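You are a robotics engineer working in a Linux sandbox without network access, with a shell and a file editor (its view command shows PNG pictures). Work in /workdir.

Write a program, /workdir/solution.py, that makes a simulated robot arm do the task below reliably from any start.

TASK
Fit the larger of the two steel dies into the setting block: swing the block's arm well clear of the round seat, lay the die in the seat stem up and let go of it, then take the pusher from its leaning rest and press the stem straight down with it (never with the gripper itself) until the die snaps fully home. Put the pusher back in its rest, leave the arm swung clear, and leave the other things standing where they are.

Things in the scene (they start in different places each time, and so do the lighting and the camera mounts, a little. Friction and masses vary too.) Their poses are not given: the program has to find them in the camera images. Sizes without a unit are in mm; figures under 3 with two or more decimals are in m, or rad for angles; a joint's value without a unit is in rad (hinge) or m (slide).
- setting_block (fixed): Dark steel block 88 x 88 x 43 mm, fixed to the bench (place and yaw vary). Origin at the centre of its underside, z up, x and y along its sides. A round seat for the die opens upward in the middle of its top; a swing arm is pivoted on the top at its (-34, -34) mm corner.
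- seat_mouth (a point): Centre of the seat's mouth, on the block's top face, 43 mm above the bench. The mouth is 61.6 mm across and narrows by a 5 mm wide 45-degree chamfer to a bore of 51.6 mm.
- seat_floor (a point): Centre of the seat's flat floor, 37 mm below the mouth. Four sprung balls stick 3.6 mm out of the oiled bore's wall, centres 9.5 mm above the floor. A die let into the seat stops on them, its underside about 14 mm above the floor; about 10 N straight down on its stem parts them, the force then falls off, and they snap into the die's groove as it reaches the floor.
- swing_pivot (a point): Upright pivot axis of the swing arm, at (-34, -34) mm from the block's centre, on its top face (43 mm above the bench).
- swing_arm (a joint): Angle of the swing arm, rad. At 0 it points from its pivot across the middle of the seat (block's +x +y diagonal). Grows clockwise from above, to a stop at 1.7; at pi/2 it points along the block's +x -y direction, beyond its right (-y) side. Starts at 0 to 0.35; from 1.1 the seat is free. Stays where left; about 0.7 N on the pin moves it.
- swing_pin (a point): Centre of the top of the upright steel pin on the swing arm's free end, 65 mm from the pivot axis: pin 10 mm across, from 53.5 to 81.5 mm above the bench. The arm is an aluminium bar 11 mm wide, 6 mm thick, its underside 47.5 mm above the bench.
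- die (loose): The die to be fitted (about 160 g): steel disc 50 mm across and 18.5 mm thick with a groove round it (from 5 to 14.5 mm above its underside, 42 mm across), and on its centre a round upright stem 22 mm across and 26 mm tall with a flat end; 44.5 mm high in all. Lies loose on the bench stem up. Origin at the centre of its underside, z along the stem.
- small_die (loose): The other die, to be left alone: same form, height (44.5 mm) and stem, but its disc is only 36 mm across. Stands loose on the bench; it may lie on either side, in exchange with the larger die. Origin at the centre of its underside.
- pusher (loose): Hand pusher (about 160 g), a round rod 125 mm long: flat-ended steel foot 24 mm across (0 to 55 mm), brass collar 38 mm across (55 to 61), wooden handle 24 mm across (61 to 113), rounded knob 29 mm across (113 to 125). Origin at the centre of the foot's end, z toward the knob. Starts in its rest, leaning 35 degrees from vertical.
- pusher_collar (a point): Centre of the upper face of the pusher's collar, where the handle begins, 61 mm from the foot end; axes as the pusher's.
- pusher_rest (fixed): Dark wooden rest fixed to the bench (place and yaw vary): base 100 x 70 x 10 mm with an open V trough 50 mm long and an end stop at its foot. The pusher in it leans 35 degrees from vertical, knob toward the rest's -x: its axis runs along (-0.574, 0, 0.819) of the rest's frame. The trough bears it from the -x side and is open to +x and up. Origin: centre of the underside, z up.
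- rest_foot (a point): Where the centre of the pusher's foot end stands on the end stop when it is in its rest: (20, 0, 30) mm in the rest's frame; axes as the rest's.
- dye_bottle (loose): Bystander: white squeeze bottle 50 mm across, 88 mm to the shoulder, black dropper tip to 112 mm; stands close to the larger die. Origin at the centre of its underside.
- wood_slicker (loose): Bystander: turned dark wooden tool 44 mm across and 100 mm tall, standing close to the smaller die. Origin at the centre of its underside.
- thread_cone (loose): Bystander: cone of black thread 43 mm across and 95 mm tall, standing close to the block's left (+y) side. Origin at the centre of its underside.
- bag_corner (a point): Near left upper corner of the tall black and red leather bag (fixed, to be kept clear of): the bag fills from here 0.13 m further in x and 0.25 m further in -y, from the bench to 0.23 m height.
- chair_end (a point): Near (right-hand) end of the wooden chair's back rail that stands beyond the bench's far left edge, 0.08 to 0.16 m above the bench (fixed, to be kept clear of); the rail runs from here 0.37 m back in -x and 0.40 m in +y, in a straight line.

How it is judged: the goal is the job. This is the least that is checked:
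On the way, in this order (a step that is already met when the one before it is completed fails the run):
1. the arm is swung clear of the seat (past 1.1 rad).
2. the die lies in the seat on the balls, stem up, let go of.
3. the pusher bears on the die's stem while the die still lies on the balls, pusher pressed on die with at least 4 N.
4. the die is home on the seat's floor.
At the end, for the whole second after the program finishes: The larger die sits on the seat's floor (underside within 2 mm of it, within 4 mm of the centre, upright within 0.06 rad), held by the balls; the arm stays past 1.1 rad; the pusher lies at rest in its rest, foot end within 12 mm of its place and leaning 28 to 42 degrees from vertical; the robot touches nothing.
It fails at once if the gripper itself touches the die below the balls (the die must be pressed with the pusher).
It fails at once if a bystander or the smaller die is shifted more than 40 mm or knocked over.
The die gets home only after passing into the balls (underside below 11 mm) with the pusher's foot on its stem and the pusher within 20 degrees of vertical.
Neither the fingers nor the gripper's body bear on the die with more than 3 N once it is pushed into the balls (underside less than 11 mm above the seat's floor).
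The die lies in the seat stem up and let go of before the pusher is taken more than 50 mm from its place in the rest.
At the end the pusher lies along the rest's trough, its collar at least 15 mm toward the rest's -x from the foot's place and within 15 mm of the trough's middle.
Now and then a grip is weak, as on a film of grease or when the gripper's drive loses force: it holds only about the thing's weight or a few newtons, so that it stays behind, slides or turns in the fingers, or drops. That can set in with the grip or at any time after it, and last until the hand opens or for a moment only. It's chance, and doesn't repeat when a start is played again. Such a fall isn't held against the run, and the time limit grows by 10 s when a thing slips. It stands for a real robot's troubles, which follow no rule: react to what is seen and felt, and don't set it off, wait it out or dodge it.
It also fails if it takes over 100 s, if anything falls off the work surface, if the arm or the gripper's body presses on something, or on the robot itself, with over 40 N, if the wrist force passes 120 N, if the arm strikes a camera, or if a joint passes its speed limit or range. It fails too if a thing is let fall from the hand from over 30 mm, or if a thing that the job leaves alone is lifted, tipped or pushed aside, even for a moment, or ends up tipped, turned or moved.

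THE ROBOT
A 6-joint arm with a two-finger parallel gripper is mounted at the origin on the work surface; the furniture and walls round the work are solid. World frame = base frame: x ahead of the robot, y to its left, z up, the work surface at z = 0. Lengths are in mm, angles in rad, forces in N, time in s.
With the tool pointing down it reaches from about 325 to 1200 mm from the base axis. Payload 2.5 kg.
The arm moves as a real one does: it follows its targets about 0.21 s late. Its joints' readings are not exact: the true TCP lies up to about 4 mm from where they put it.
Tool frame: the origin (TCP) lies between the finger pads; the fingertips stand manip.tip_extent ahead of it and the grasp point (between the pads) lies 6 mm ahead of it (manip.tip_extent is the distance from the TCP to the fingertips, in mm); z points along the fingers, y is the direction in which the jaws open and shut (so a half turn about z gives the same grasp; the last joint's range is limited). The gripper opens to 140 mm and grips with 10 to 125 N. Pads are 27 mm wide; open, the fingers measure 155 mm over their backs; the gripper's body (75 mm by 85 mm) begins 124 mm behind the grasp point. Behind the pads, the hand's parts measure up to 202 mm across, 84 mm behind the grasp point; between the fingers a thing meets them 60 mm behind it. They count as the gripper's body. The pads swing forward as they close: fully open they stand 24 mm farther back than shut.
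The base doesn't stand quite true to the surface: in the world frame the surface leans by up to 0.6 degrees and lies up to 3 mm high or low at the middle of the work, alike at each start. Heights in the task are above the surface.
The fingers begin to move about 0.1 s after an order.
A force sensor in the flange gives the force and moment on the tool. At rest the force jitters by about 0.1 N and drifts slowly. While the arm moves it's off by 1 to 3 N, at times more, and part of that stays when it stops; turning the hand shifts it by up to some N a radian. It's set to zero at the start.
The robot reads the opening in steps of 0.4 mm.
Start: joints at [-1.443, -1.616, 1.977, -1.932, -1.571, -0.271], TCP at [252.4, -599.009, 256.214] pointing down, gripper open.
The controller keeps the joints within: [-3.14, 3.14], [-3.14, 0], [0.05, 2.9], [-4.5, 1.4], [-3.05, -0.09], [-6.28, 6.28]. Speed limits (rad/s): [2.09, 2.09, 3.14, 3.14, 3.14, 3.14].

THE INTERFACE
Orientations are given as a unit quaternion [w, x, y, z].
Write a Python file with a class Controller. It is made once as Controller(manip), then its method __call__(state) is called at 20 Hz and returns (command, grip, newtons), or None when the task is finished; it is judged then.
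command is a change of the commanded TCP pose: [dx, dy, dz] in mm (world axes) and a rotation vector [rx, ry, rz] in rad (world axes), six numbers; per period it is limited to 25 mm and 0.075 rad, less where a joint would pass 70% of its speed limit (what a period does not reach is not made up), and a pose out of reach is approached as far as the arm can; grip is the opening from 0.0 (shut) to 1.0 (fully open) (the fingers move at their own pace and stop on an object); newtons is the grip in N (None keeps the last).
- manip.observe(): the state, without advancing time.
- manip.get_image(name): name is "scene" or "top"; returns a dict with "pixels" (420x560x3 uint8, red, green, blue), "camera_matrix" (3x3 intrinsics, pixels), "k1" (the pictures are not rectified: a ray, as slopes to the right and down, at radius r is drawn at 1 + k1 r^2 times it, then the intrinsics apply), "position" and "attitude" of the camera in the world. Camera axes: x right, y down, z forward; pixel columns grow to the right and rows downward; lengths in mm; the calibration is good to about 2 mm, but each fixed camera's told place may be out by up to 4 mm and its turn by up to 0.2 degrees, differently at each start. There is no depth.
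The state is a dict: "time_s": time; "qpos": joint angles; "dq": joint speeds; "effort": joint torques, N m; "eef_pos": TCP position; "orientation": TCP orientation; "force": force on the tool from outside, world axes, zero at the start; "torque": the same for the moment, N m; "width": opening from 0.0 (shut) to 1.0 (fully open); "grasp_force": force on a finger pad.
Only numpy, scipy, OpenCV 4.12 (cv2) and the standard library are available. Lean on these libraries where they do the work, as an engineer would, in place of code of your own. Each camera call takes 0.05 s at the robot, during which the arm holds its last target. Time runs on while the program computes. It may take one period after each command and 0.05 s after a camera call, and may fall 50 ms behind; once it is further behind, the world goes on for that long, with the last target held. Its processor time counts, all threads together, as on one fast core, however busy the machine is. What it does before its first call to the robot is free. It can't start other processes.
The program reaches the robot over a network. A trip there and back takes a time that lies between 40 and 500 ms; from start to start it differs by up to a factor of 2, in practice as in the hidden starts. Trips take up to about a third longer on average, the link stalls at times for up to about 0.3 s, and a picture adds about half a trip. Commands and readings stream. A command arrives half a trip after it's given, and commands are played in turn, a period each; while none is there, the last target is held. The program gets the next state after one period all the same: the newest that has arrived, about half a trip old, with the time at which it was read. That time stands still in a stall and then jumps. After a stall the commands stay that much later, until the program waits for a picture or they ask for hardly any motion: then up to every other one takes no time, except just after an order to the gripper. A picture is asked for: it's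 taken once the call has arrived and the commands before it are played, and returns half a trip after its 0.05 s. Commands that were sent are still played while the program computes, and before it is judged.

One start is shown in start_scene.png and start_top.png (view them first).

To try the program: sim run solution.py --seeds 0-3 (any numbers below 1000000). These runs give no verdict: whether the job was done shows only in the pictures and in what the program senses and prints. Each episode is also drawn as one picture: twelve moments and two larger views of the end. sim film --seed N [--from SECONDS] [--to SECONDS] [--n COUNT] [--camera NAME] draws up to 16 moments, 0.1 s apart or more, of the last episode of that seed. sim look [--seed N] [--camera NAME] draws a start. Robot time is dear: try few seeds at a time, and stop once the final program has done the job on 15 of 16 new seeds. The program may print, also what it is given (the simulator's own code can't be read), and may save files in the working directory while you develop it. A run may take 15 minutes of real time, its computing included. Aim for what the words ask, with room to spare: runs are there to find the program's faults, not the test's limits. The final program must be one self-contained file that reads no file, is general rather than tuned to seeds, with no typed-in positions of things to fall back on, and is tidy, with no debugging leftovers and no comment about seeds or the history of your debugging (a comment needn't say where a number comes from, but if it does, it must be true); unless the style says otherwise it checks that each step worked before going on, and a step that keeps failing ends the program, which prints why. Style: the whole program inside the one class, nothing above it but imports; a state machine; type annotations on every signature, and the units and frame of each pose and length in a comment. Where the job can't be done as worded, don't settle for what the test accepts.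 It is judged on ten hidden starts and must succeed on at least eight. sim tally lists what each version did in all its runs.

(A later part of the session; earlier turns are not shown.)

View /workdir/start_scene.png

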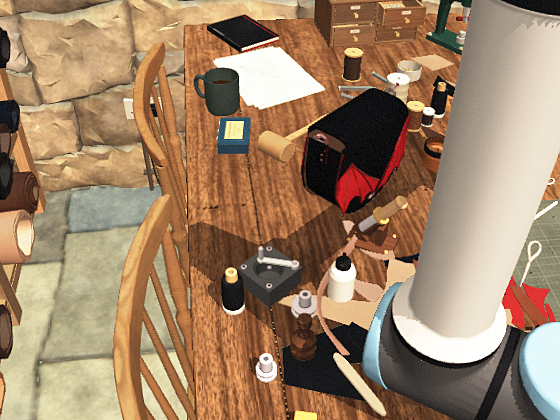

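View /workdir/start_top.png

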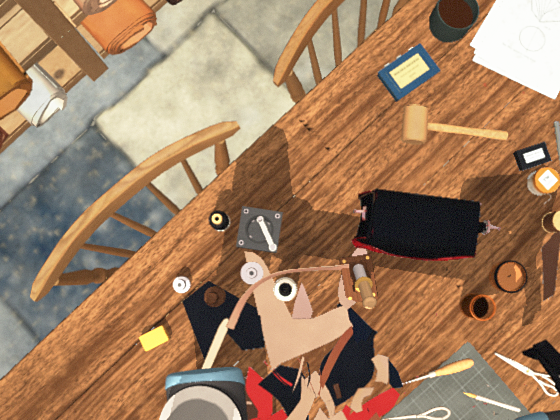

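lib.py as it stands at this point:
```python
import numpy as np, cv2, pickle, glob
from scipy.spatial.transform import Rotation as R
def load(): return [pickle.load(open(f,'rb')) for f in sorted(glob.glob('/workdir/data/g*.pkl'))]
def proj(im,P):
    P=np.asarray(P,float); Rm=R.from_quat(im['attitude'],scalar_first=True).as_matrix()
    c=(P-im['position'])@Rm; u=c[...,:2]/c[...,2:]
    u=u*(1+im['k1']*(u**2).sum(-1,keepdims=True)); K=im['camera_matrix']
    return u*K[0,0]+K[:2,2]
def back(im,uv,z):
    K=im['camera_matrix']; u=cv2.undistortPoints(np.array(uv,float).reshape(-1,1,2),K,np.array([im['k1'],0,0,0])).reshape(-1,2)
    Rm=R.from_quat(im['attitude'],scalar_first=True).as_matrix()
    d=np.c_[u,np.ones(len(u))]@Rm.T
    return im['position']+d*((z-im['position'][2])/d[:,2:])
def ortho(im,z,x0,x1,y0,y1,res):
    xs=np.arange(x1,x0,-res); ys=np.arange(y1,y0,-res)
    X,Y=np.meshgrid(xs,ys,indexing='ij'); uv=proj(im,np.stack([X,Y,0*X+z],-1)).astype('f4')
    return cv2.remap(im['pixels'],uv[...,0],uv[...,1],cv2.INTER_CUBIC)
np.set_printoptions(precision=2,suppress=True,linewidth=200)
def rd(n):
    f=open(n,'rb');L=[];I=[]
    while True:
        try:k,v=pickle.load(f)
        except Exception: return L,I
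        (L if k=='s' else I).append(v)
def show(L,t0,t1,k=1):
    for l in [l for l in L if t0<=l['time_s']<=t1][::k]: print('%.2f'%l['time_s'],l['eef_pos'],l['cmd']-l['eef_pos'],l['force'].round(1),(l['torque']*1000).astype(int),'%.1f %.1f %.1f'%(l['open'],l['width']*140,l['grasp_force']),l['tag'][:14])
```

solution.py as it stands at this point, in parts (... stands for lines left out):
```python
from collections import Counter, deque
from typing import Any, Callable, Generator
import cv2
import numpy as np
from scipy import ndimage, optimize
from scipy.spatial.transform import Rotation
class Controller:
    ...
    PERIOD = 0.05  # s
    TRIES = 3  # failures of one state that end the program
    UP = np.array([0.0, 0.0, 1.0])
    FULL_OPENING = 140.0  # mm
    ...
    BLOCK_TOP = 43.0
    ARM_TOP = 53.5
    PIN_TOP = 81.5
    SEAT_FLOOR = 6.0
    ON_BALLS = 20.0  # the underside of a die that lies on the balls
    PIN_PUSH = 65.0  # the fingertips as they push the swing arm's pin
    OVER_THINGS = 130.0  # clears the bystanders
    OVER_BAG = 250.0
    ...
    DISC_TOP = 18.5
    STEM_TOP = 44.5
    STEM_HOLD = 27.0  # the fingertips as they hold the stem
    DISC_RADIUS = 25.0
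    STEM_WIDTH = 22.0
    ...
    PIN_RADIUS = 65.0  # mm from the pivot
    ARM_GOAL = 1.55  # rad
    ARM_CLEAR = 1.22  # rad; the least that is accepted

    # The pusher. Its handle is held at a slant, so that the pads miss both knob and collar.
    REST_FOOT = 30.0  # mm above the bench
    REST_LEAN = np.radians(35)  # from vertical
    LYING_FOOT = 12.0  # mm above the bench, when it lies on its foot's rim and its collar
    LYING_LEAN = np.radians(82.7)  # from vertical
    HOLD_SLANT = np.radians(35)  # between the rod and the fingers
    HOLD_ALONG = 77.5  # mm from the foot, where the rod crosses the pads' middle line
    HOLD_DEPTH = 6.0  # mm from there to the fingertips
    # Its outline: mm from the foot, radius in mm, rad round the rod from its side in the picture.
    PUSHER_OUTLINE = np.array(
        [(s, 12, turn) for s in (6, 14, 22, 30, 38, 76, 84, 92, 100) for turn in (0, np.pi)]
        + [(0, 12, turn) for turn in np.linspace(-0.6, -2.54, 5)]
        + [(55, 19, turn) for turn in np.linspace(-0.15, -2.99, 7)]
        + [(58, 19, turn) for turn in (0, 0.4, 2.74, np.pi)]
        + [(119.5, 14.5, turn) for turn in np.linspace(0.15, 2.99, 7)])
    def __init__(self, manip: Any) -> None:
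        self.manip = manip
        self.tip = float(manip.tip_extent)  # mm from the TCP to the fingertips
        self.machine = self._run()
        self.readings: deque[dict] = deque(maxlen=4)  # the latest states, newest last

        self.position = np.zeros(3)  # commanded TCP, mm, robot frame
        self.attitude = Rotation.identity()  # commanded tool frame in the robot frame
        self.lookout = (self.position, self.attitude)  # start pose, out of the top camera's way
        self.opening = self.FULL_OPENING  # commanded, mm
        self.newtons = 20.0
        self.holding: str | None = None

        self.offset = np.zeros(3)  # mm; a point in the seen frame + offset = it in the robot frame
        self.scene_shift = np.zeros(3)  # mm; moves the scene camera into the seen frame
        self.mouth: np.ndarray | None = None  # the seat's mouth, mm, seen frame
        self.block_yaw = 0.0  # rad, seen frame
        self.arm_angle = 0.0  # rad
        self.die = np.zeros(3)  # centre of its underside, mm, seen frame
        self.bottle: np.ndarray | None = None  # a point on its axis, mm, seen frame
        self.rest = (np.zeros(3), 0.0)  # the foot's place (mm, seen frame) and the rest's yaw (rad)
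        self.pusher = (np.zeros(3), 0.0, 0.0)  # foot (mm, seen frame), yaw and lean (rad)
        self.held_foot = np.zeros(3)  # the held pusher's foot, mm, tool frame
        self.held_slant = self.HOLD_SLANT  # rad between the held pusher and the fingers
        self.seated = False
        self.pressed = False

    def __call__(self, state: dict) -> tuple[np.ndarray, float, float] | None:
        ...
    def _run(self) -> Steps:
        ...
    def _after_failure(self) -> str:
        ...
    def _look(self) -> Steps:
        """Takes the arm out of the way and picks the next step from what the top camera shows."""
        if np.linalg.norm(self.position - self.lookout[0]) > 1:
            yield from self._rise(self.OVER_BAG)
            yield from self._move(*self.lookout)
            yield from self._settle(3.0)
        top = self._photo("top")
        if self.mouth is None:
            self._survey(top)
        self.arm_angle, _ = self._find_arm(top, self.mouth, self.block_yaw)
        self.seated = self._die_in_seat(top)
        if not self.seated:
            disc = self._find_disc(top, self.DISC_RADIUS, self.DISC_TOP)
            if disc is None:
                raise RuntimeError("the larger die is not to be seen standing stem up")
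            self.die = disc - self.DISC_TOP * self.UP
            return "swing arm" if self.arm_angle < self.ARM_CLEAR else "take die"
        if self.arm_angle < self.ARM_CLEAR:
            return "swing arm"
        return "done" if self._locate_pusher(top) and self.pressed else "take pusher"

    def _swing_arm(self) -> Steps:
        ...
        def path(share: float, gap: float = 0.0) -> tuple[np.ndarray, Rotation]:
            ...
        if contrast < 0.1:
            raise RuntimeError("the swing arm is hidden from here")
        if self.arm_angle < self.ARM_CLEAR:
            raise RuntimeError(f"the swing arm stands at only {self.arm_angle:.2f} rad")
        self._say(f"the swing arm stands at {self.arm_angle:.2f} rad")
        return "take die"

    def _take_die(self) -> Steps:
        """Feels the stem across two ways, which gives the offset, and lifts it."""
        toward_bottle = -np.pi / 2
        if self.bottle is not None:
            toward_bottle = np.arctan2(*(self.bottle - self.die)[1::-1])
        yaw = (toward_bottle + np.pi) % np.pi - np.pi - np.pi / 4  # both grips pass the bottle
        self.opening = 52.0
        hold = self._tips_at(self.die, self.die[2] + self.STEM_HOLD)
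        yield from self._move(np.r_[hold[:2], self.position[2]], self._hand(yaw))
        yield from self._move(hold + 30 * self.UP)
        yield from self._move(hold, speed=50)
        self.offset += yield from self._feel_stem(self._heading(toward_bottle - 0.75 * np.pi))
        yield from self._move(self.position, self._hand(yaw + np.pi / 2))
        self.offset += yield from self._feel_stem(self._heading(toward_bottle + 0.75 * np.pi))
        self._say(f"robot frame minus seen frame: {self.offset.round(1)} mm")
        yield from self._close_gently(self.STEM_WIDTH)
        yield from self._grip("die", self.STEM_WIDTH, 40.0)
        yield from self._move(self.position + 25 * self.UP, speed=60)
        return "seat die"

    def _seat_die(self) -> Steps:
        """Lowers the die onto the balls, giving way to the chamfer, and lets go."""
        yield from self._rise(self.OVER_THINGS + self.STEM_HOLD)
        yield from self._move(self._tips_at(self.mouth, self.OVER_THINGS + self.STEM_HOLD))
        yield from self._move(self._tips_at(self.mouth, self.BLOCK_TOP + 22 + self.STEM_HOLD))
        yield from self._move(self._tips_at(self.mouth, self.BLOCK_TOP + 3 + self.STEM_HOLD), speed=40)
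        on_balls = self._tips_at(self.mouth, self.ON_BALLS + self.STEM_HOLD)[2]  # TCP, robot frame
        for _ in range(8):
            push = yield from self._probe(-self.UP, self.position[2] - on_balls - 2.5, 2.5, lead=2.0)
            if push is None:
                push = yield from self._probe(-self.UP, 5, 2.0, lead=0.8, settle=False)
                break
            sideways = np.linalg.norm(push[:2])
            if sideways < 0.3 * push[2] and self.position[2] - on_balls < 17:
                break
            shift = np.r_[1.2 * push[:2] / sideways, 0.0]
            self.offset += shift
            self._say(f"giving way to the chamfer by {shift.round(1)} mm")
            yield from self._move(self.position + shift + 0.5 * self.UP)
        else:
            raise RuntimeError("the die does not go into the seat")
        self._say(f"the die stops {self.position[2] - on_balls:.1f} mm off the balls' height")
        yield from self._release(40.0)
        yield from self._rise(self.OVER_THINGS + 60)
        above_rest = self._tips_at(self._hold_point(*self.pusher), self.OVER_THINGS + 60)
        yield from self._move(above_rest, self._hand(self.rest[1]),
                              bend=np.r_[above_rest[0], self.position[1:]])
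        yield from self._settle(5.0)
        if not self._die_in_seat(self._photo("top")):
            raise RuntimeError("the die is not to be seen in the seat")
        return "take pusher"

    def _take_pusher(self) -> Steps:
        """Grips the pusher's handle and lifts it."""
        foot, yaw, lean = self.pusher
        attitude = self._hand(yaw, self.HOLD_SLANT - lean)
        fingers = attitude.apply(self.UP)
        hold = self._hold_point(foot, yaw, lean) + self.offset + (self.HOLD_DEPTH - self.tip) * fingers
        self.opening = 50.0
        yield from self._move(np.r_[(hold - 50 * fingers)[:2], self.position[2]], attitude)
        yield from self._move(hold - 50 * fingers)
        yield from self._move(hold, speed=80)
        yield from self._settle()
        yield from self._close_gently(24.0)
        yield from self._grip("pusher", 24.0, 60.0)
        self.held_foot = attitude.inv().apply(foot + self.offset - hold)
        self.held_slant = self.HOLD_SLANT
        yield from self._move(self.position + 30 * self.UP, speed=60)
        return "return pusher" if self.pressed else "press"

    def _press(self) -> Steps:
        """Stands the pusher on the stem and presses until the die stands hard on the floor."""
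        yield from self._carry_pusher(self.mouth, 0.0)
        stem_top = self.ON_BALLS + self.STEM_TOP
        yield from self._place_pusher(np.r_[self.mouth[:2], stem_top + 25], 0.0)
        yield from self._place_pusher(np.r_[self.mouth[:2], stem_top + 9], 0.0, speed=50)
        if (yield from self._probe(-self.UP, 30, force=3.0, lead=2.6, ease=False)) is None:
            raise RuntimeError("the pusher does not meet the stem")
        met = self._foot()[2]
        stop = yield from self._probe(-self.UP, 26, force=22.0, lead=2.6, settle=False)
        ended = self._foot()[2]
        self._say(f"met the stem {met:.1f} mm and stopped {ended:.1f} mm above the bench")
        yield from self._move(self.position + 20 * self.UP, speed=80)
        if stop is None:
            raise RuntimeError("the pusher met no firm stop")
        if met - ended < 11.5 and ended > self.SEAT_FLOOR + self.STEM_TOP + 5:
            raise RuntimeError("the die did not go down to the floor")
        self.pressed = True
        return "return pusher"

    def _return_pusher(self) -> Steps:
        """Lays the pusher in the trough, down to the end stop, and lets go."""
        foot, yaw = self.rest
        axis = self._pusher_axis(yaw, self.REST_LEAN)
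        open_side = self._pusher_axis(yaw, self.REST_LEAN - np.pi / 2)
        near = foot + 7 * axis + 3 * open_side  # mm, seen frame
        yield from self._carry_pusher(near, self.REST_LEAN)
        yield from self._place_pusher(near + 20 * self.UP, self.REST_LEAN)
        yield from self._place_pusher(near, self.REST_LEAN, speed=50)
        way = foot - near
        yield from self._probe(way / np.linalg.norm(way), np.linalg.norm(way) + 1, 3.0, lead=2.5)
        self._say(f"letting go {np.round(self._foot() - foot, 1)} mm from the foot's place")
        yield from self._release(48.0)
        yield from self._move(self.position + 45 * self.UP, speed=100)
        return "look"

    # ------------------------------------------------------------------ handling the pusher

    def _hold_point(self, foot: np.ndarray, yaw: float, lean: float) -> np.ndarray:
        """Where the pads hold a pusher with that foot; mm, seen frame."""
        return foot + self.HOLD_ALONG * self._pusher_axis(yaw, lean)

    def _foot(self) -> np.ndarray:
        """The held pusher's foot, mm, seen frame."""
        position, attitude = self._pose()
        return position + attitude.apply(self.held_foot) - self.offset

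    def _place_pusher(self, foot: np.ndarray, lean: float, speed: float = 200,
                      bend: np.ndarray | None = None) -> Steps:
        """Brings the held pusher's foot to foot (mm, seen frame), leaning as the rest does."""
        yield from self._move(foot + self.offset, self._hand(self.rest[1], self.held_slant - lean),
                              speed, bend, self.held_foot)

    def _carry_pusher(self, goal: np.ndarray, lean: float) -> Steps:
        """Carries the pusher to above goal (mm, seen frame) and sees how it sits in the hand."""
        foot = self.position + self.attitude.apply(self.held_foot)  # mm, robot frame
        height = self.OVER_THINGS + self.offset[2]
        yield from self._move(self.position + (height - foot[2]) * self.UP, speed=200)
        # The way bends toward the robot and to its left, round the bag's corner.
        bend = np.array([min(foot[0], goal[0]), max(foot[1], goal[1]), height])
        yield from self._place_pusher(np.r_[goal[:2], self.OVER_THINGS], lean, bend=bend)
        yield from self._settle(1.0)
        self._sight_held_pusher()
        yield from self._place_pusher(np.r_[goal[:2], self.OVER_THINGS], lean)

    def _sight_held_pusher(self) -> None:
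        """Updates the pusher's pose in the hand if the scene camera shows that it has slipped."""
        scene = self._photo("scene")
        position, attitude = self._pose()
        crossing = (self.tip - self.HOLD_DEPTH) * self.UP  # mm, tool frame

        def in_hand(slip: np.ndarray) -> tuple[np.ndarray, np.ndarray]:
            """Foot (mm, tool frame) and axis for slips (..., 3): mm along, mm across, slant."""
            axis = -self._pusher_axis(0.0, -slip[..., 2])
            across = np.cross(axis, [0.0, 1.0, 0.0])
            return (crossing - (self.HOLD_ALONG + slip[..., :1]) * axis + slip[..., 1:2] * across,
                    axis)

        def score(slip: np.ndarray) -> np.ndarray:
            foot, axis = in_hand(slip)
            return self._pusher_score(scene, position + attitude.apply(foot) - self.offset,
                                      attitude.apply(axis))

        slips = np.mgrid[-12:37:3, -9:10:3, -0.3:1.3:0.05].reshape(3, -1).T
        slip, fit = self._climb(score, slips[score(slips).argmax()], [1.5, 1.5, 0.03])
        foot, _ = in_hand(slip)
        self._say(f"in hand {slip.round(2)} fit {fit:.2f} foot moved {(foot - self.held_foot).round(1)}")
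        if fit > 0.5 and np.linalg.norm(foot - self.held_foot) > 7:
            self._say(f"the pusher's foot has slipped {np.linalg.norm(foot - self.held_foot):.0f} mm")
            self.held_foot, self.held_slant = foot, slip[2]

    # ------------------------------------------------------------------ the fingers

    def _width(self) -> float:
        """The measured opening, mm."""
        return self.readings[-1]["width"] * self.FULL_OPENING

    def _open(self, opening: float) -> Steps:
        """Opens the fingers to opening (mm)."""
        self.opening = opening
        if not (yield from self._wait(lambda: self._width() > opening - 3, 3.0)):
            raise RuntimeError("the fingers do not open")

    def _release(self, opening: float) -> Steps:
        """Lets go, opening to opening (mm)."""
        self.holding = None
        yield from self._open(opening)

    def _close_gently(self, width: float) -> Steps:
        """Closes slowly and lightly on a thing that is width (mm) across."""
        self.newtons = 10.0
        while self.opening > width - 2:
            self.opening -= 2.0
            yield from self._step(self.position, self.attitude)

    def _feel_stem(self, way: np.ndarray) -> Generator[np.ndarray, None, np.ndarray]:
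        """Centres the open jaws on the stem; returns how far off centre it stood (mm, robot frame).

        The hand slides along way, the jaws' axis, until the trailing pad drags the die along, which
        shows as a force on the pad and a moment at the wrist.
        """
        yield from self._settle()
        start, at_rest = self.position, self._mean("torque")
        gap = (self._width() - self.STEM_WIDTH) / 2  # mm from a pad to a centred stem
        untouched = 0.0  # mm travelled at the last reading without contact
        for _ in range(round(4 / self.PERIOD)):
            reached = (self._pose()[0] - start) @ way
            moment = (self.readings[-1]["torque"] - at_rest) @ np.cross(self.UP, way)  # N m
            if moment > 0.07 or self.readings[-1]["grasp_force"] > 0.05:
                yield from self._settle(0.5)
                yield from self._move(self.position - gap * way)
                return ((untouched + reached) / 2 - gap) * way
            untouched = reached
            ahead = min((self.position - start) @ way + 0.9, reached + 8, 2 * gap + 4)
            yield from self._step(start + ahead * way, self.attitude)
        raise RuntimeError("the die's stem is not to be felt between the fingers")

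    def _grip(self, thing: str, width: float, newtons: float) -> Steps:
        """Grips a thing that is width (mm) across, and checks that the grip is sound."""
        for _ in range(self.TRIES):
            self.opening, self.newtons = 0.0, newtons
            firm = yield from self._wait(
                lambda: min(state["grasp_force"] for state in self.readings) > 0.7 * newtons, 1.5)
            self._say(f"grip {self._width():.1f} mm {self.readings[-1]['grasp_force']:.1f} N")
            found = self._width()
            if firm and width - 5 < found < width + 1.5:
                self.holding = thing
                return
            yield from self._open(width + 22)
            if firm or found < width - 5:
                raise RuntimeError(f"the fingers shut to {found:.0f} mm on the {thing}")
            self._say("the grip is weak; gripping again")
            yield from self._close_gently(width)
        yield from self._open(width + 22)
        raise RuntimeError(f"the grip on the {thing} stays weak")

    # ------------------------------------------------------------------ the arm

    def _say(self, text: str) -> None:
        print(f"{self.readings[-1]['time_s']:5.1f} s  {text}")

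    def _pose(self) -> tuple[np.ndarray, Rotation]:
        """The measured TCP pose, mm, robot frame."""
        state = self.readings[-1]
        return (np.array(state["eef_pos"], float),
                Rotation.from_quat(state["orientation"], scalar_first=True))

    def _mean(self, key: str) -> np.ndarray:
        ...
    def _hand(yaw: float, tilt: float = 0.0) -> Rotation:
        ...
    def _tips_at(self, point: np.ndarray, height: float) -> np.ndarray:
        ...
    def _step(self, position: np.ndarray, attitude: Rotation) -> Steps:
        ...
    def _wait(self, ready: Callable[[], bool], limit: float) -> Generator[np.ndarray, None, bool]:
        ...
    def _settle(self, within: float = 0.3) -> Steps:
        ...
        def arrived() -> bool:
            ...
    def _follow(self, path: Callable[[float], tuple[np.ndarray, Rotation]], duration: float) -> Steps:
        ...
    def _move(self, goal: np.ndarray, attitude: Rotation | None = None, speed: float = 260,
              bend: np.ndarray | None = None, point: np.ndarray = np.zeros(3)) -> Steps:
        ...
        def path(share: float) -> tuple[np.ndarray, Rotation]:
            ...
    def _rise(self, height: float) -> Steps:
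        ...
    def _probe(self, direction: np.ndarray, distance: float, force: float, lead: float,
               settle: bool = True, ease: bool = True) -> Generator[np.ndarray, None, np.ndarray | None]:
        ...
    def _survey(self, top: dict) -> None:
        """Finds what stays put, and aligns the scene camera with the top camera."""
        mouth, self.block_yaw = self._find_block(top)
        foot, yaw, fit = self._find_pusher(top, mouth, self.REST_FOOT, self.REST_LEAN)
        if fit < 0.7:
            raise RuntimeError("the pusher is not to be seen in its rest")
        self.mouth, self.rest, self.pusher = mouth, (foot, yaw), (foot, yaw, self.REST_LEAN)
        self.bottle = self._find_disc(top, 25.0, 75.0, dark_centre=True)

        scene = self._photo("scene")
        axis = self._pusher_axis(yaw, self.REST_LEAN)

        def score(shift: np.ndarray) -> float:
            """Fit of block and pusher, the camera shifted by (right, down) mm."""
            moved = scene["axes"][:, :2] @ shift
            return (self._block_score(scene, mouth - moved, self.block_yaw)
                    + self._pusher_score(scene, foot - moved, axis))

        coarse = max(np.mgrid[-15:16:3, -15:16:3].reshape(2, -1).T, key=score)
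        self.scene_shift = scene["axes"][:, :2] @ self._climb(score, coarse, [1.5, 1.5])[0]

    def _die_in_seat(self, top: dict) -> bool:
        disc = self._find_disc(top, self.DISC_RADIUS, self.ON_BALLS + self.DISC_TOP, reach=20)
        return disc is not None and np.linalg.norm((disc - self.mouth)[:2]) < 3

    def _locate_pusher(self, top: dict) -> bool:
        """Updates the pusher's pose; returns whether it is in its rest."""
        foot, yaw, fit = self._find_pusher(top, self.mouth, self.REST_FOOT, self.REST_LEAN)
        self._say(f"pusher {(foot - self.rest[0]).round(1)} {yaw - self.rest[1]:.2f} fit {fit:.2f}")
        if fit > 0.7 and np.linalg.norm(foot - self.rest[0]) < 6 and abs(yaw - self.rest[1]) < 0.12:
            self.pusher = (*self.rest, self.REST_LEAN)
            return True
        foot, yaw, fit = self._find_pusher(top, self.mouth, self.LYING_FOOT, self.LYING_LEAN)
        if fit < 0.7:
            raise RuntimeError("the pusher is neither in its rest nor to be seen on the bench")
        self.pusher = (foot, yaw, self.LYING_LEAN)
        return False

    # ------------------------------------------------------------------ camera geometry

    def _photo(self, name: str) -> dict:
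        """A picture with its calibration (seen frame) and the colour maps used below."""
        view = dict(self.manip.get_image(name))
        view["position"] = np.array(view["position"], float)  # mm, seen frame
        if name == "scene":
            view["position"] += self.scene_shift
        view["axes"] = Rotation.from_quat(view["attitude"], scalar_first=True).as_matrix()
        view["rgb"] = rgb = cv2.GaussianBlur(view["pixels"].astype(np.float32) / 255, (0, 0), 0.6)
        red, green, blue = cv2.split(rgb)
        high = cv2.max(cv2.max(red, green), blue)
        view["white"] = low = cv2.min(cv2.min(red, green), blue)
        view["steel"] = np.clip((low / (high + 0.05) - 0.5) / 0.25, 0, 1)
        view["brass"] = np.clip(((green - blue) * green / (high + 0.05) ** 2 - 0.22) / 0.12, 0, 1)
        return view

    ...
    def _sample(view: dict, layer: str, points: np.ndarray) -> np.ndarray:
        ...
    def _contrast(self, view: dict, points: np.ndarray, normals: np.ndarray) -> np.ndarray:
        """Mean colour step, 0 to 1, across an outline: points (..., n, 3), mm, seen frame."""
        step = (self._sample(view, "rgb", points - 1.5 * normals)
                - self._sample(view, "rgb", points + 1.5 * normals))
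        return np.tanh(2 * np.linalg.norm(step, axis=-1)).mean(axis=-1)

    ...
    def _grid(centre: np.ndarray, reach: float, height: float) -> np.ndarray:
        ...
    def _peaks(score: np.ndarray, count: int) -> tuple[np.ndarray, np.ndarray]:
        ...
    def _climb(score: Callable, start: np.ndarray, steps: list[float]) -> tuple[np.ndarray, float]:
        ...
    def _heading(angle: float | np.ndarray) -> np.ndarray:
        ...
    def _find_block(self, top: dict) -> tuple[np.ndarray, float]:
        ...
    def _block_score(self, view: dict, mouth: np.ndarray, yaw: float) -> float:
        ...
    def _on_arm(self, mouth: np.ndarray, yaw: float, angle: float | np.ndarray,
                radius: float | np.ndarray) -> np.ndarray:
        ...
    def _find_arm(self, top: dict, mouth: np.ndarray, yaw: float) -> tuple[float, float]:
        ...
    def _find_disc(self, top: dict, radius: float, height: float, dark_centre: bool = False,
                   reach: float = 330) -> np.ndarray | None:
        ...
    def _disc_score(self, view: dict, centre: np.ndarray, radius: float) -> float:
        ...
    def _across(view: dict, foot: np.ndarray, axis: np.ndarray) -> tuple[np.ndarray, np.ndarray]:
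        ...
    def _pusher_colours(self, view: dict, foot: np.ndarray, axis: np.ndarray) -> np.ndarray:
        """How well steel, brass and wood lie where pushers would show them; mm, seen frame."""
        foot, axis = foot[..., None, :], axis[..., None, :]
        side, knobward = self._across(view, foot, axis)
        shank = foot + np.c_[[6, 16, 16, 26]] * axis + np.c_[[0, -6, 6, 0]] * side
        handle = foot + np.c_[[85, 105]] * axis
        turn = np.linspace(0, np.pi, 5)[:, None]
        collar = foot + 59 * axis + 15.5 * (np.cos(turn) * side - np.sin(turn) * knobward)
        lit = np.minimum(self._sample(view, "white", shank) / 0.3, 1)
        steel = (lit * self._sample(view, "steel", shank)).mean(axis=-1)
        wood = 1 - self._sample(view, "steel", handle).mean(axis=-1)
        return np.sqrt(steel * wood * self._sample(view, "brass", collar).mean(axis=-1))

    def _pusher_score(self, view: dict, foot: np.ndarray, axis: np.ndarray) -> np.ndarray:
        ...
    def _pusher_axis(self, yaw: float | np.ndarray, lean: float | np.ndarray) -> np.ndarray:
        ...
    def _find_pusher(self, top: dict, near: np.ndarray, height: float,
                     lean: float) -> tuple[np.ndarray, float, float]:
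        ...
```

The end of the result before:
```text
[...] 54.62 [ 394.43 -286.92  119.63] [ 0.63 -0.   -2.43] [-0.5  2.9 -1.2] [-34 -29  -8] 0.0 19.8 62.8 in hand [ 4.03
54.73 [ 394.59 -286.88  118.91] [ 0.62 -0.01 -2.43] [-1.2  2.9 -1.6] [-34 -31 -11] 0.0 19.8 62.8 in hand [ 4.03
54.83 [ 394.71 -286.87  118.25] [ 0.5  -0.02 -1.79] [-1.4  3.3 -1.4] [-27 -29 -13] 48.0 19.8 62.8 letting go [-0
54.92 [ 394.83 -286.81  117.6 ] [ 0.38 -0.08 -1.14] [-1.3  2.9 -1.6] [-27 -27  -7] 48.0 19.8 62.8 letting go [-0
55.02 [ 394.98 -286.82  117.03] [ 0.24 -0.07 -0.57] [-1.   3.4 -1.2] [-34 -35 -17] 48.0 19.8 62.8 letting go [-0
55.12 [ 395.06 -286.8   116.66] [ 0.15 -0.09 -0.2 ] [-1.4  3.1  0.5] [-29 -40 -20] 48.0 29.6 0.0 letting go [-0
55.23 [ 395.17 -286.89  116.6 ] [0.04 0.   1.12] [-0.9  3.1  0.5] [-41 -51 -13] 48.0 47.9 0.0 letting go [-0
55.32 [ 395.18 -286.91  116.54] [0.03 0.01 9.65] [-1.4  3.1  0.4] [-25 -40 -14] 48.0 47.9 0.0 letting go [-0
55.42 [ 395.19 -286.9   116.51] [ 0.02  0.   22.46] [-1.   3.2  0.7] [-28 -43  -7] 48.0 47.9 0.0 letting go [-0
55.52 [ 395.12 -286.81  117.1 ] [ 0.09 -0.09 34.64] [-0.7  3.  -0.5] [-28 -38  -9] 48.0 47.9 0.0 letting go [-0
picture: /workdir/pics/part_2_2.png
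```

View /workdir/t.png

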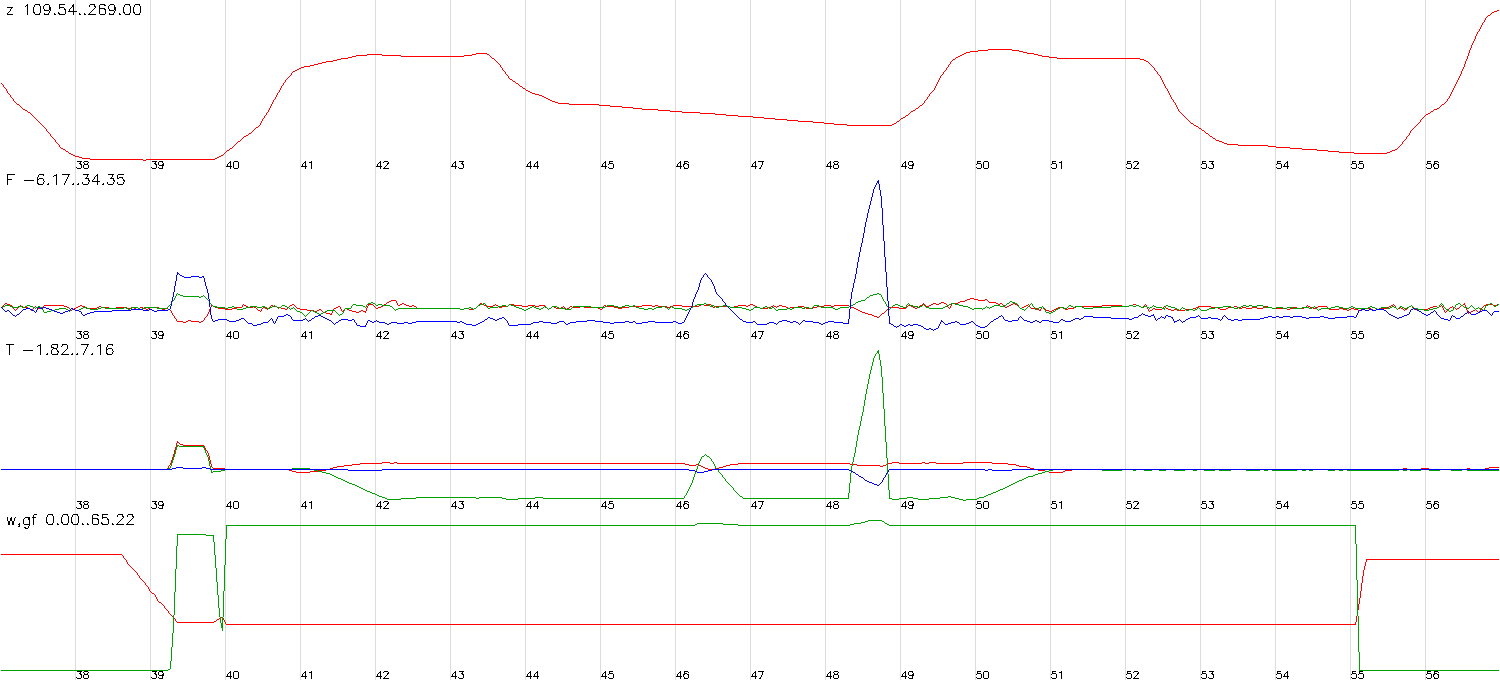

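```bash
cd /workdir; cat > th.py <<'E'
from lib import *
import importlib,sys,solution
from solution import Controller as C
class M:
    tip_extent=25
    def get_image(s,n): return s.im
def views():
  for n in sorted(glob.glob('logs/*.pkl')):
    for nm,st,im,k in rd(n)[1]:
      if nm=='scene' and k['holding']=='pusher': yield n,st,im,k
V=list(views())
def ev(C):
  out=[]
  for n,st,im,k in V:
    m=M(); m.im=im; c=C(m); c.scene_shift=k['scene_shift']; scene=c._photo('scene'); at=R.from_quat(st['orientation'],scalar_first=True)
    def ih(s):
        axis=-c._pusher_axis(0.0,-s[...,2]); ac=np.cross(axis,[0,1.,0]); return 19*c.UP-(77.5+s[...,:1])*axis+s[...,1:2]*ac,axis
    def sc(s):
        f,a=ih(s); return c._pusher_score(scene,st['eef_pos']+at.apply(f)-k['offset'],at.apply(a))
    S=np.mgrid[-12:37:3,-12:13:3,-0.3:1.3:0.05].reshape(3,-1).T; v=sc(S)
    s,fit=c._climb(sc,S[v.argmax()],[1.5,1.5,.03]); far=np.linalg.norm(ih(S)[0]-ih(s)[0],axis=1)>12
    out.append((fit,v[far].max(),*s))
  out=np.array(out); print(out.T); print('min margin',(out[:,0]-out[:,1]).min())
ev(C)
class D(C):
    def _photo(s,n):
        v=super()._photo(n); rgb=v['rgb']; v['rgb']=np.dstack([rgb*.7,2.5*(rgb[...,2]-rgb[...,0])/(rgb.sum(-1)+.3)]); 
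        r,g,b=cv2.split(rgb); h=rgb.max(-1); v['brass']=.25+.75*v['brass']; return v
ev(D)
E
python3 th.py
```

```text
[[  0.62   0.74   0.74   0.85   0.61   0.6    0.36   0.4    1.04   0.91   0.63   0.81   0.54   0.58   0.77   0.47   0.62   0.88]
 [  0.38   0.5    0.43   0.55   0.42   0.38   0.3    0.27   0.59   0.6    0.5    0.52   0.38   0.34   0.58   0.34   0.44   0.53]
 [  4.56   2.67   2.62   1.42   3.9    1.93  -0.03   1.14   5.06   4.03   2.84   1.15   3.51   2.16   4.57   2.12   2.14   1.4 ]
 [ -3.26  -2.06  -3.    -1.44  -2.49  -1.33 -12.21  -1.81  -6.57  -6.16  -1.65  -2.01  -2.52  -2.41  -2.06  -1.82  -2.31  -2.8 ]
 [  0.62   0.63   0.63   0.63   0.63   0.62   0.43   0.63   0.62   0.64   0.62   0.63   0.63   0.63   0.62   0.62   0.64   0.64]]
min margin 0.054746538400650024
[[ 0.77  0.83  0.8   0.85  0.74  0.74  0.61  0.64  1.03  0.93  0.72  0.86  0.67  0.7   0.83  0.69  0.76  0.93]
 [ 0.49  0.55  0.48  0.56  0.48  0.54  0.46  0.52  0.61  0.6   0.51  0.52  0.45  0.47  0.58  0.54  0.49  0.61]
 [ 2.47  3.11  2.34  1.64  3.77  1.95  3.14  1.01  5.25  4.26  3.49  1.25  3.64  2.11  4.12  1.68  2.11  1.54]
 [-3.59 -2.48 -2.93 -1.46 -2.19 -0.81 -2.49 -1.62 -6.42 -6.03 -1.67 -2.1  -2.53 -2.3  -2.9  -2.42 -2.43 -2.75]
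 [ 0.63  0.64  0.63  0.63  0.63  0.62  0.64  0.63  0.62  0.64  0.62  0.63  0.63  0.63  0.63  0.63  0.64  0.64]]
min margin 0.11753088235855103
```

```bash
cd /workdir; python3 - <<'E'
s=open('solution.py').read()
def rep(a,b):
    global s
    assert s.count(a)==1,a
    s=s.replace(a,b)
def between(a,b,new):
    global s
    i=s.index(a); j=s.index(b,i); s=s[:i]+new+s[j:]
rep('''        view["rgb"] = rgb = cv2''','''        rgb = cv2''')
rep('''        high = cv2.max(''','''        view["colour"] = np.dstack([0.7 * rgb, 2.5 * (blue - red) / (red + green + blue + 0.3)])
        high = cv2.max(''')
s=s.replace('view, "rgb"','view, "colour"')
rep('''        return np.sqrt(steel * wood * self._sample(view, "brass", collar).mean(axis=-1))''','''        brass = 0.25 + 0.75 * self._sample(view, "brass", collar).mean(axis=-1)  # dull in shadow
        return np.sqrt(steel * wood * brass)''')
rep("        self.seated = False\n","        self.offset_known = False\n        self.seated = False\n")
rep('''        self.seated = self._die_in_seat(top)
        if not self.seated:
            disc = self._find_disc(top, self.DISC_RADIUS, self.DISC_TOP)
            if disc is None:
                raise RuntimeError("the larger die is not to be seen standing stem up")
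            self.die = disc - self.DISC_TOP * self.UP
            return "swing arm" if self.arm_angle < self.ARM_CLEAR else "take die"
        if self.arm_angle < self.ARM_CLEAR:
            return "swing arm"
''','''        self.seated = self.seated or self._die_in_seat(top)
        if not self.seated:
            self._locate_die(top)
        if self.arm_angle < self.ARM_CLEAR:
            return "swing arm"
        if not self.seated:
            return "take die"
''')
between("    def _take_die","    def _take_pusher",'''    def _take_die(self) -> Steps:
        """Grips the stem and lifts the die; the first time, feels it two ways for the offset."""
        toward = self._nearest_obstacle()
        yaw = toward % np.pi - np.pi  # the jaws open across the line to the obstacle
        self.opening = 48.0
        hold = self._tips_at(self.die, self.die[2] + self.STEM_HOLD)
        yield from self._move(np.r_[hold[:2], self.position[2]],
                              self._hand(yaw if self.offset_known else yaw - np.pi / 4))
        yield from self._move(hold + 30 * self.UP)
        yield from self._move(hold, speed=50)
        if not self.offset_known:
            # Both strokes pass beside that obstacle, whose place is known.
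            self.offset += yield from self._feel_stem(self._heading(toward + np.pi / 4))
            yield from self._move(self.position, self._hand(yaw + np.pi / 4))
            self.offset += yield from self._feel_stem(self._heading(toward - np.pi / 4))
            self.offset_known = True
            self.die[:2] = (self.position - self.offset)[:2]
            self._say(f"robot frame minus seen frame: {self.offset.round(1)} mm")
        yield from self._settle(3.0)
        yield from self._grip("die", self.STEM_WIDTH, 40.0)
        yield from self._move(self.position + 15 * self.UP, speed=40)
        yield from self._settle(3.0)
        if self._grip_is_weak():
            yield from self._set_die_down()
            raise RuntimeError("the grip on the die went weak")
        return "seat die"

    def _seat_die(self) -> Steps:
        """Lays the die on the balls, lets go, and checks from above the rest that it lies there."""
        yield from self._carry_die(self.mouth)
        yield from self._move(self._tips_at(self.mouth, self.BLOCK_TOP + 22 + self.STEM_HOLD))
        yield from self._move(self._tips_at(self.mouth, self.BLOCK_TOP + 3 + self.STEM_HOLD), speed=40)
        if not (yield from self._lower_die()):
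            self.offset_known = False
            yield from self._carry_die(self.die)
            yield from self._set_die_down()
            raise RuntimeError("the die does not go into the seat")
        yield from self._release(40.0)
        height = self.OVER_THINGS + 60
        yield from self._rise(height)
        above_rest = self._tips_at(self._hold_point(*self.pusher), height)
        yield from self._move(above_rest, self._hand(self.rest[1]),
                              bend=np.r_[above_rest[0], self.position[1:]])
        yield from self._settle(5.0)
        self.seated = self._die_in_seat(self._photo("top"))
        if not self.seated:
            raise RuntimeError("the die is not to be seen in the seat")
        return "take pusher"

''')
between("    def _take_pusher","    # ------------------------------------------------------------------ handling the pusher",'''    def _take_pusher(self) -> Steps:
        """Grips the pusher's handle, lifts it a little and checks that it has come along."""
        foot, yaw, lean = self.pusher
        attitude = self._hand(yaw, self.HOLD_SLANT - lean)
        fingers = attitude.apply(self.UP)
        hold = self._hold_point(foot, yaw, lean) + self.offset + (self.HOLD_DEPTH - self.tip) * fingers
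        self.opening = 50.0
        yield from self._move(np.r_[(hold - 50 * fingers)[:2], self.position[2]], attitude)
        yield from self._move(hold - 50 * fingers)
        yield from self._move(hold, speed=80)
        yield from self._settle(3.0)
        yield from self._grip("pusher", self.HANDLE_WIDTH, 60.0)
        self.held_foot = attitude.inv().apply(foot + self.offset - hold)
        self.held_slant = self.HOLD_SLANT
        yield from self._move(self.position + 25 * self.UP, speed=50)
        if lean == self.REST_LEAN:
            yield from self._settle(1.0)
            if self._held_pusher_slipped() or self._grip_is_weak():
                yield from self._lay_pusher()
                raise RuntimeError("the pusher did not sit firmly in the fingers")
        return "return pusher" if self.pressed else "press"

    def _press(self) -> Steps:
        """Stands the pusher on the stem and presses until the die stands hard on the floor.

        If the grip proves weak, the pusher is left standing on the stem, to be gripped afresh.
        """
        yield from self._carry_pusher(self.mouth, 0.0)
        stem_top = self.ON_BALLS + self.STEM_TOP  # mm above the bench
        yield from self._place_pusher(np.r_[self.mouth[:2], stem_top + 28], 0.0)
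        yield from self._place_pusher(np.r_[self.mouth[:2], stem_top + 10], 0.0, speed=50)
        weak = self._grip_is_weak()
        if (yield from self._probe(-self.UP, 32, force=3.0, lead=2.6, ease=weak)) is None:
            raise RuntimeError("the pusher does not meet the stem")
        if weak:
            yield from self._release(50.0)
            raise RuntimeError("the grip on the pusher went weak")
        met = self._foot()[2]  # mm above the bench
        if (yield from self._probe(-self.UP, 26, force=22.0, lead=2.6, settle=False)) is None:
            raise RuntimeError("the pusher meets no firm stop")
        travel = met - self._foot()[2]  # mm
        self._say(f"met the stem {met:.1f} mm above the bench and pressed {travel:.1f} mm")
        stroke = self.ON_BALLS - self.SEAT_FLOOR  # mm
        if travel < stroke - 2.5 and met - travel > stem_top - stroke + 5:
            raise RuntimeError("the die does not go down to the floor")
        self.pressed = True
        if travel > stroke + 3.5 or self._grip_is_weak():
            yield from self._settle(1.0)
            yield from self._release(50.0)
            raise RuntimeError("the die is home, but the pusher slid in the fingers")
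        yield from self._move(self.position + 20 * self.UP, speed=80)
        return "return pusher"

    def _return_pusher(self) -> Steps:
        """Takes the pusher back to its rest; the next look checks how it lies there."""
        yield from self._carry_pusher(self.rest[0], self.REST_LEAN)
        yield from self._lay_pusher()
        return "look"

    # ------------------------------------------------------------------ handling the die

    def _nearest_obstacle(self) -> float:
        """The bearing (rad, seen frame) from the die to the bottle or block, whichever is nearer."""
        things = [(self.mouth, 50.0)]  # centre (mm, seen frame) and rough radius (mm)
        if self.bottle is not None:
            things.append((self.bottle, 25.0))
        centre, _ = min(things, key=lambda it: np.linalg.norm((it[0] - self.die)[:2]) - it[1])
        return np.arctan2(centre[1] - self.die[1], centre[0] - self.die[0])

    def _feel_stem(self, way: np.ndarray) -> Generator[np.ndarray, None, np.ndarray]:
        """Centres the open jaws on the stem; returns how far off centre it stood (mm, robot frame).

        The hand slides along way, the jaws' axis, until the trailing pad feels the stem.
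        """
        yield from self._settle()
        start = self.position
        gap = (self._width() - self.STEM_WIDTH) / 2  # mm from a pad to a centred stem
        untouched = 0.0  # mm travelled at the last reading without contact
        for _ in range(round(5 / self.PERIOD)):
            reached = (self._pose()[0] - start) @ way
            if self.readings[-1]["grasp_force"] > 0.03:
                yield from self._settle(0.5)
                yield from self._move(self.position - gap * way)
                return ((untouched + reached) / 2 - gap) * way
            untouched = reached
            ahead = min((self.position - start) @ way + 0.9, reached + 5, 2 * gap + 2)
            yield from self._step(start + ahead * way, self.attitude)
        raise RuntimeError("the die's stem is not to be felt between the fingers")

    def _carry_die(self, goal: np.ndarray) -> Steps:
        """Carries the die over the bystanders to above goal (mm, seen frame)."""
        yield from self._rise(self.OVER_THINGS + self.STEM_HOLD)
        yield from self._move(self._tips_at(goal, self.OVER_THINGS + self.STEM_HOLD))

    def _lower_die(self) -> Generator[np.ndarray, None, bool]:
        """Feels the die down the seat, giving way to the chamfer; returns whether it went in."""
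        on_balls = self._tips_at(self.mouth, self.ON_BALLS + self.STEM_HOLD)[2]  # TCP, robot frame
        shifted = np.zeros(3)  # mm, robot frame
        for _ in range(7):
            push = yield from self._probe(-self.UP, self.position[2] - on_balls - 2.5, 2.5, lead=2.0)
            if push is None:  # the last stretch goes softly, so as not to part the balls
                yield from self._probe(-self.UP, 5, 2.0, lead=0.8, settle=False)
                break
            sideways = np.linalg.norm(push[:2])
            if self.position[2] - on_balls < 17 and sideways < 0.7 * push[2]:
                break  # past the chamfer: a die that has slid down in the fingers arrives early
            shift = np.r_[1.2 * push[:2] / sideways, 0.0]
            shifted += shift
            yield from self._move(self.position + shift + 0.5 * self.UP)
        else:
            return False
        self.offset += shifted
        self._say(f"the die stops {self.position[2] - on_balls:.1f} mm off the balls' height, "
                  f"after giving way by {shifted[:2].round(1)} mm")
        return True

    def _set_die_down(self) -> Steps:
        """Puts the die back where it was taken from."""
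        yield from self._move(self._tips_at(self.die, self.die[2] + self.STEM_HOLD + 15))
        yield from self._probe(-self.UP, 16, 2.5, lead=3.0)
        yield from self._release(44.0)

''')
between("    def _feel_stem(self, way: np.ndarray) -> Generator[np.ndarray, None, np.ndarray]:\n        \"\"\"Centres the open jaws on the stem; returns how far off centre it stood (mm, robot frame).\n\n        The hand slides along way, the jaws' axis, until the trailing pad drags","    def _say",'''    def _grip(self, thing: str, width: float, newtons: float) -> Steps:
        """Closes gently on a thing that is width (mm) across, grips, and checks the grip."""
        for _ in range(self.TRIES):
            self.newtons = 10.0
            while self.opening > width - 2:
                self.opening -= 2.0
                yield from self._step(self.position, self.attitude)
            self.opening, self.newtons = 0.0, newtons
            firm = yield from self._wait(
                lambda: min(state["grasp_force"] for state in self.readings) > 0.7 * newtons, 1.5)
            found = self._width()
            if firm and width - 6 < found < width + 1.5:
                self.holding = thing
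                return
            yield from self._open(width + 24)
            if firm or found < width - 6:
                raise RuntimeError(f"the fingers shut to {found:.0f} mm on the {thing}")
            self._say("the grip is weak; gripping again")
        raise RuntimeError(f"the grip on the {thing} stays weak")

    def _grip_is_weak(self) -> bool:
        return self._mean("grasp_force") < 0.5 * self.newtons

    # ------------------------------------------------------------------ the arm

''')
between("    def _close_gently","    def _grip(","")
rep("    HOLD_SLANT =","    HANDLE_WIDTH = 24.0  # mm\n    HOLD_SLANT =")
rep('''        self._sight_held_pusher()
        yield from self._place_pusher(np.r_[goal[:2], self.OVER_THINGS], lean)

    def _sight_held_pusher(self) -> None:
        """Updates the pusher's pose in the hand if the scene camera shows that it has slipped."""
''','''        for _ in range(2):  # turning the hand to make up for a slip can let it slip further
            yield from self._settle(1.0)
            if not self._held_pusher_slipped():
                break
            yield from self._place_pusher(np.r_[goal[:2], self.OVER_THINGS], lean)

    def _lay_pusher(self) -> Steps:
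        """From above the rest, lays the pusher in the trough, down to the end stop, and lets go."""
        foot, yaw = self.rest
        axis = self._pusher_axis(yaw, self.REST_LEAN)
        open_side = self._pusher_axis(yaw, self.REST_LEAN - np.pi / 2)
        near = 8 * axis + 4 * open_side  # mm from the foot's place, seen frame
        yield from self._place_pusher(foot + near + 20 * self.UP, self.REST_LEAN)
        yield from self._place_pusher(foot + near, self.REST_LEAN, speed=50)
        distance = np.linalg.norm(near)
        yield from self._probe(-near / distance, distance + 1, 3.0, lead=2.5)
        yield from self._release(48.0)
        yield from self._move(self.position + 45 * self.UP, speed=100)

    def _held_pusher_slipped(self) -> bool:
        """Whether the scene camera shows that the pusher has slipped; notes its new pose if so."""
''')
rep('''lean, bend=bend)
        yield from self._settle(1.0)
''','''lean, bend=bend)
''')
rep("np.mgrid[-12:37:3, -9:10:3,","np.mgrid[-12:37:3, -15:16:3,")
between("        if fit > 0.5 and np.linalg.norm(foot - self.held_foot)","    # ------------------------------------------------------------------ the fingers",'''        moved = np.linalg.norm(foot - self.held_foot)  # mm
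        if fit < 0.57 or moved < 6.5:
            return False
        self._say(f"the pusher's foot has slipped by {moved:.0f} mm")
        self.held_foot, self.held_slant = foot, slip[2]
        return True

''')
between("    def _locate_pusher","    # ------------------------------------------------------------------ camera geometry",'''    def _locate_die(self, top: dict) -> None:
        """Updates the loose die's place, on the bench or, after a fall, on top of the block."""
        disc = self._find_disc(top, self.DISC_RADIUS, self.DISC_TOP)
        if disc is not None and np.linalg.norm((disc - self.mouth)[:2]) < 55:
            disc = self._find_disc(top, self.DISC_RADIUS, self.BLOCK_TOP + self.DISC_TOP, reach=60)
        if disc is None:
            raise RuntimeError("the larger die is not to be seen standing stem up")
        self.die = disc - self.DISC_TOP * self.UP

    def _locate_pusher(self, top: dict) -> bool:
        """Updates the pusher's pose: in the rest (returns True), on the stem or lying on the bench."""
        foot, yaw, fit = self._find_pusher(top, self.mouth, self.REST_FOOT, self.REST_LEAN)
        astray = np.linalg.norm(foot - self.rest[0])  # mm
        self._say(f"pusher {(foot - self.rest[0]).round(1)} {yaw - self.rest[1]:.2f} fit {fit:.2f}")
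        if fit > self.PUSHER_FIT and astray < 6 and abs(yaw - self.rest[1]) < 0.12:
            self.pusher = (*self.rest, self.REST_LEAN)
            return True
        found = [(fit * (astray < 25), (foot, yaw, self.REST_LEAN))]
        foot, yaw, fit = self._find_pusher(top, self.mouth, self.LYING_FOOT, self.LYING_LEAN)
        found.append((fit, (foot, yaw, self.LYING_LEAN)))
        scene = self._photo("scene")
        for underside in (self.SEAT_FLOOR, self.ON_BALLS):
            feet = self._grid(self.mouth, 8, underside + self.STEM_TOP).reshape(-1, 3)
            scores = self._pusher_score(scene, feet, self.UP)
            found.append((scores.max(), (feet[scores.argmax()], self.rest[1], 0.0)))
        self._say(f"{found}")
        fit, pose = max(found, key=lambda it: it[0])
        if fit < self.PUSHER_FIT:
            raise RuntimeError("the pusher is neither in its rest nor anywhere it can be taken from")
        self.pusher = pose
        return False

''')
rep("        if fit < 0.7:\n","        if fit < self.PUSHER_FIT:\n")
rep("    # Its outline:","    PUSHER_FIT = 0.72  # the least score at which a pusher counts as found\n    # Its outline:")
open('solution.py','w').write(s)
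E
cat > tv2.py <<'E'
from lib import *
from solution import Controller as C
import time
class M:
    tip_extent=25
    def __init__(s,d): s.d=d
    def get_image(s,n): return s.d[n]
for d in load():
    c=C(M(d)); t=time.process_time(); top=c._photo('top'); c._survey(top); c._locate_die(top); t=time.process_time()-t
    f=c._find_pusher(top,c.mouth,30,c.REST_LEAN); l=c._find_pusher(top,c.mouth,12,c.LYING_LEAN); sc=c._photo('scene')
    st=[c._pusher_score(sc,c._grid(c.mouth,8,h).reshape(-1,3),c.UP).max() for h in (50.5,64.5)]
    print(c.mouth,c.die,f[0],np.array([f[1],f[2],l[2],*st,t]),l[0],c.scene_shift,c._die_in_seat(top))
E
OMP_NUM_THREADS=1 python3 tv2.py; python3 -c "
from lib import *
for n in sorted(glob.glob('logs/*'))[-8:]:
    L,I=rd(n); q=np.abs([l['dq'] for l in L])/[2.09,2.09,3.14,3.14,3.14,3.14]; print(q.max(0),[round(L[i]['time_s'],1) for i in q.argmax(0)])
"
```

```text
[558.29 -58.75  43.  ] [418.59 -49.76   0.  ] [ 434.84 -284.8    30.  ] [0.63 0.91 0.57 0.42 0.42 0.67] [ 442.14 -278.85   12.  ] [-1.94 -0.87 -0.61] False
[ 570.65 -110.85   43.  ] [467.95 110.73   0.  ] [ 464.34 -256.73   30.  ] [0.47 0.96 0.59 0.39 0.4  0.7 ] [ 476.21 -249.69   12.  ] [7.64 1.67 3.6 ] False
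[ 548.99 -107.77   43.  ] [443.37 -65.04   0.  ] [ 440.78 -275.16   30.  ] [0.2  0.92 0.6  0.41 0.43 0.67] [ 461.03 -269.37   12.  ] [ 4.35 -3.84  6.22] False
[ 534.98 -117.03   43.  ] [435.73  99.68   0.  ] [ 435.5  -270.91   30.  ] [0.5  0.89 0.54 0.4  0.4  0.77] [ 450.95 -260.83   12.  ] [-2.26 -2.51  0.61] False
[576.97 -73.41  43.  ] [432.86  99.89   0.  ] [ 424.87 -266.02   30.  ] [0.15 0.93 0.66 0.42 0.43 0.58] [ 337.42 -295.57   12.  ] [-3.81 -1.33 -1.6 ] False
[581.96 -93.31  43.  ] [429.16 120.71   0.  ] [ 434.19 -259.78   30.  ] [0.25 0.93 0.58 0.43 0.44 0.66] [ 454.91 -253.11   12.  ] [-3.   -0.29 -1.74] False
[ 563.34 -107.78   43.  ] [424.18 -99.53   0.  ] [ 419.85 -266.95   30.  ] [0.36 0.88 0.55 0.39 0.43 0.63] [ 432.11 -263.12   12.  ] [-2.33 -1.76 -0.04] False
[569.25 -66.89  43.  ] [436.08 -81.79   0.  ] [ 438.57 -260.92   30.  ] [0.41 0.95 0.63 0.42 0.43 0.64] [ 450.26 -256.19   12.  ] [4.73 0.02 3.49] False
[548.26 -61.77  43.  ] [432.5  101.29   0.  ] [ 431.65 -288.65   30.  ] [0.36 0.88 0.66 0.41 0.41 0.62] [ 353.13 -337.2    12.  ] [-4.38 -1.29 -2.08] False
[ 587.58 -108.32   43.  ] [439.   -69.21   0.  ] [ 454.87 -281.45   30.  ] [0.19 0.89 0.58 0.39 0.43 0.61] [ 474.62 -276.11   12.  ] [6.91 0.89 3.91] False
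[ 587.42 -113.66   43.  ] [418.81 115.83   0.  ] [ 426.24 -272.48   30.  ] [0.5  0.95 0.6  0.38 0.38 0.57] [ 444.47 -261.62   12.  ] [0.89 0.03 0.61] False
[531.77 -96.35  43.  ] [460.11  81.96   0.  ] [ 420.27 -271.42   30.  ] [0.21 0.82 0.53 0.41 0.42 0.64] [500.02  31.54  12.  ] [-1.61 -2.15  0.72] False
[0.36 0.31 0.19 0.16 0.1  0.42] [41.2, 41.6, 41.7, 41.6, 41.1, 18.0]
[0.45 0.3  0.17 0.2  0.16 0.51] [68.4, 60.3, 60.4, 31.7, 68.5, 54.0]
[0.32 0.19 0.1  0.16 0.   0.42] [2.4, 11.8, 11.8, 23.3, 26.9, 18.8]
[0.39 0.31 0.19 0.18 0.12 0.57] [50.7, 50.4, 41.9, 41.8, 41.4, 35.4]
[0.4  0.31 0.19 0.16 0.12 0.47] [50.9, 42.7, 42.8, 35.1, 51.0, 36.3]
[0.4  0.29 0.17 0.16 0.11 0.45] [49.1, 40.8, 40.9, 33.2, 49.2, 34.5]
[0.4  0.26 0.16 0.17 0.11 0.59] [51.0, 50.6, 50.5, 34.8, 51.1, 36.2]
[0.36 0.29 0.19 0.17 0.1  0.56] [50.4, 50.0, 49.9, 50.1, 50.5, 35.5]
```

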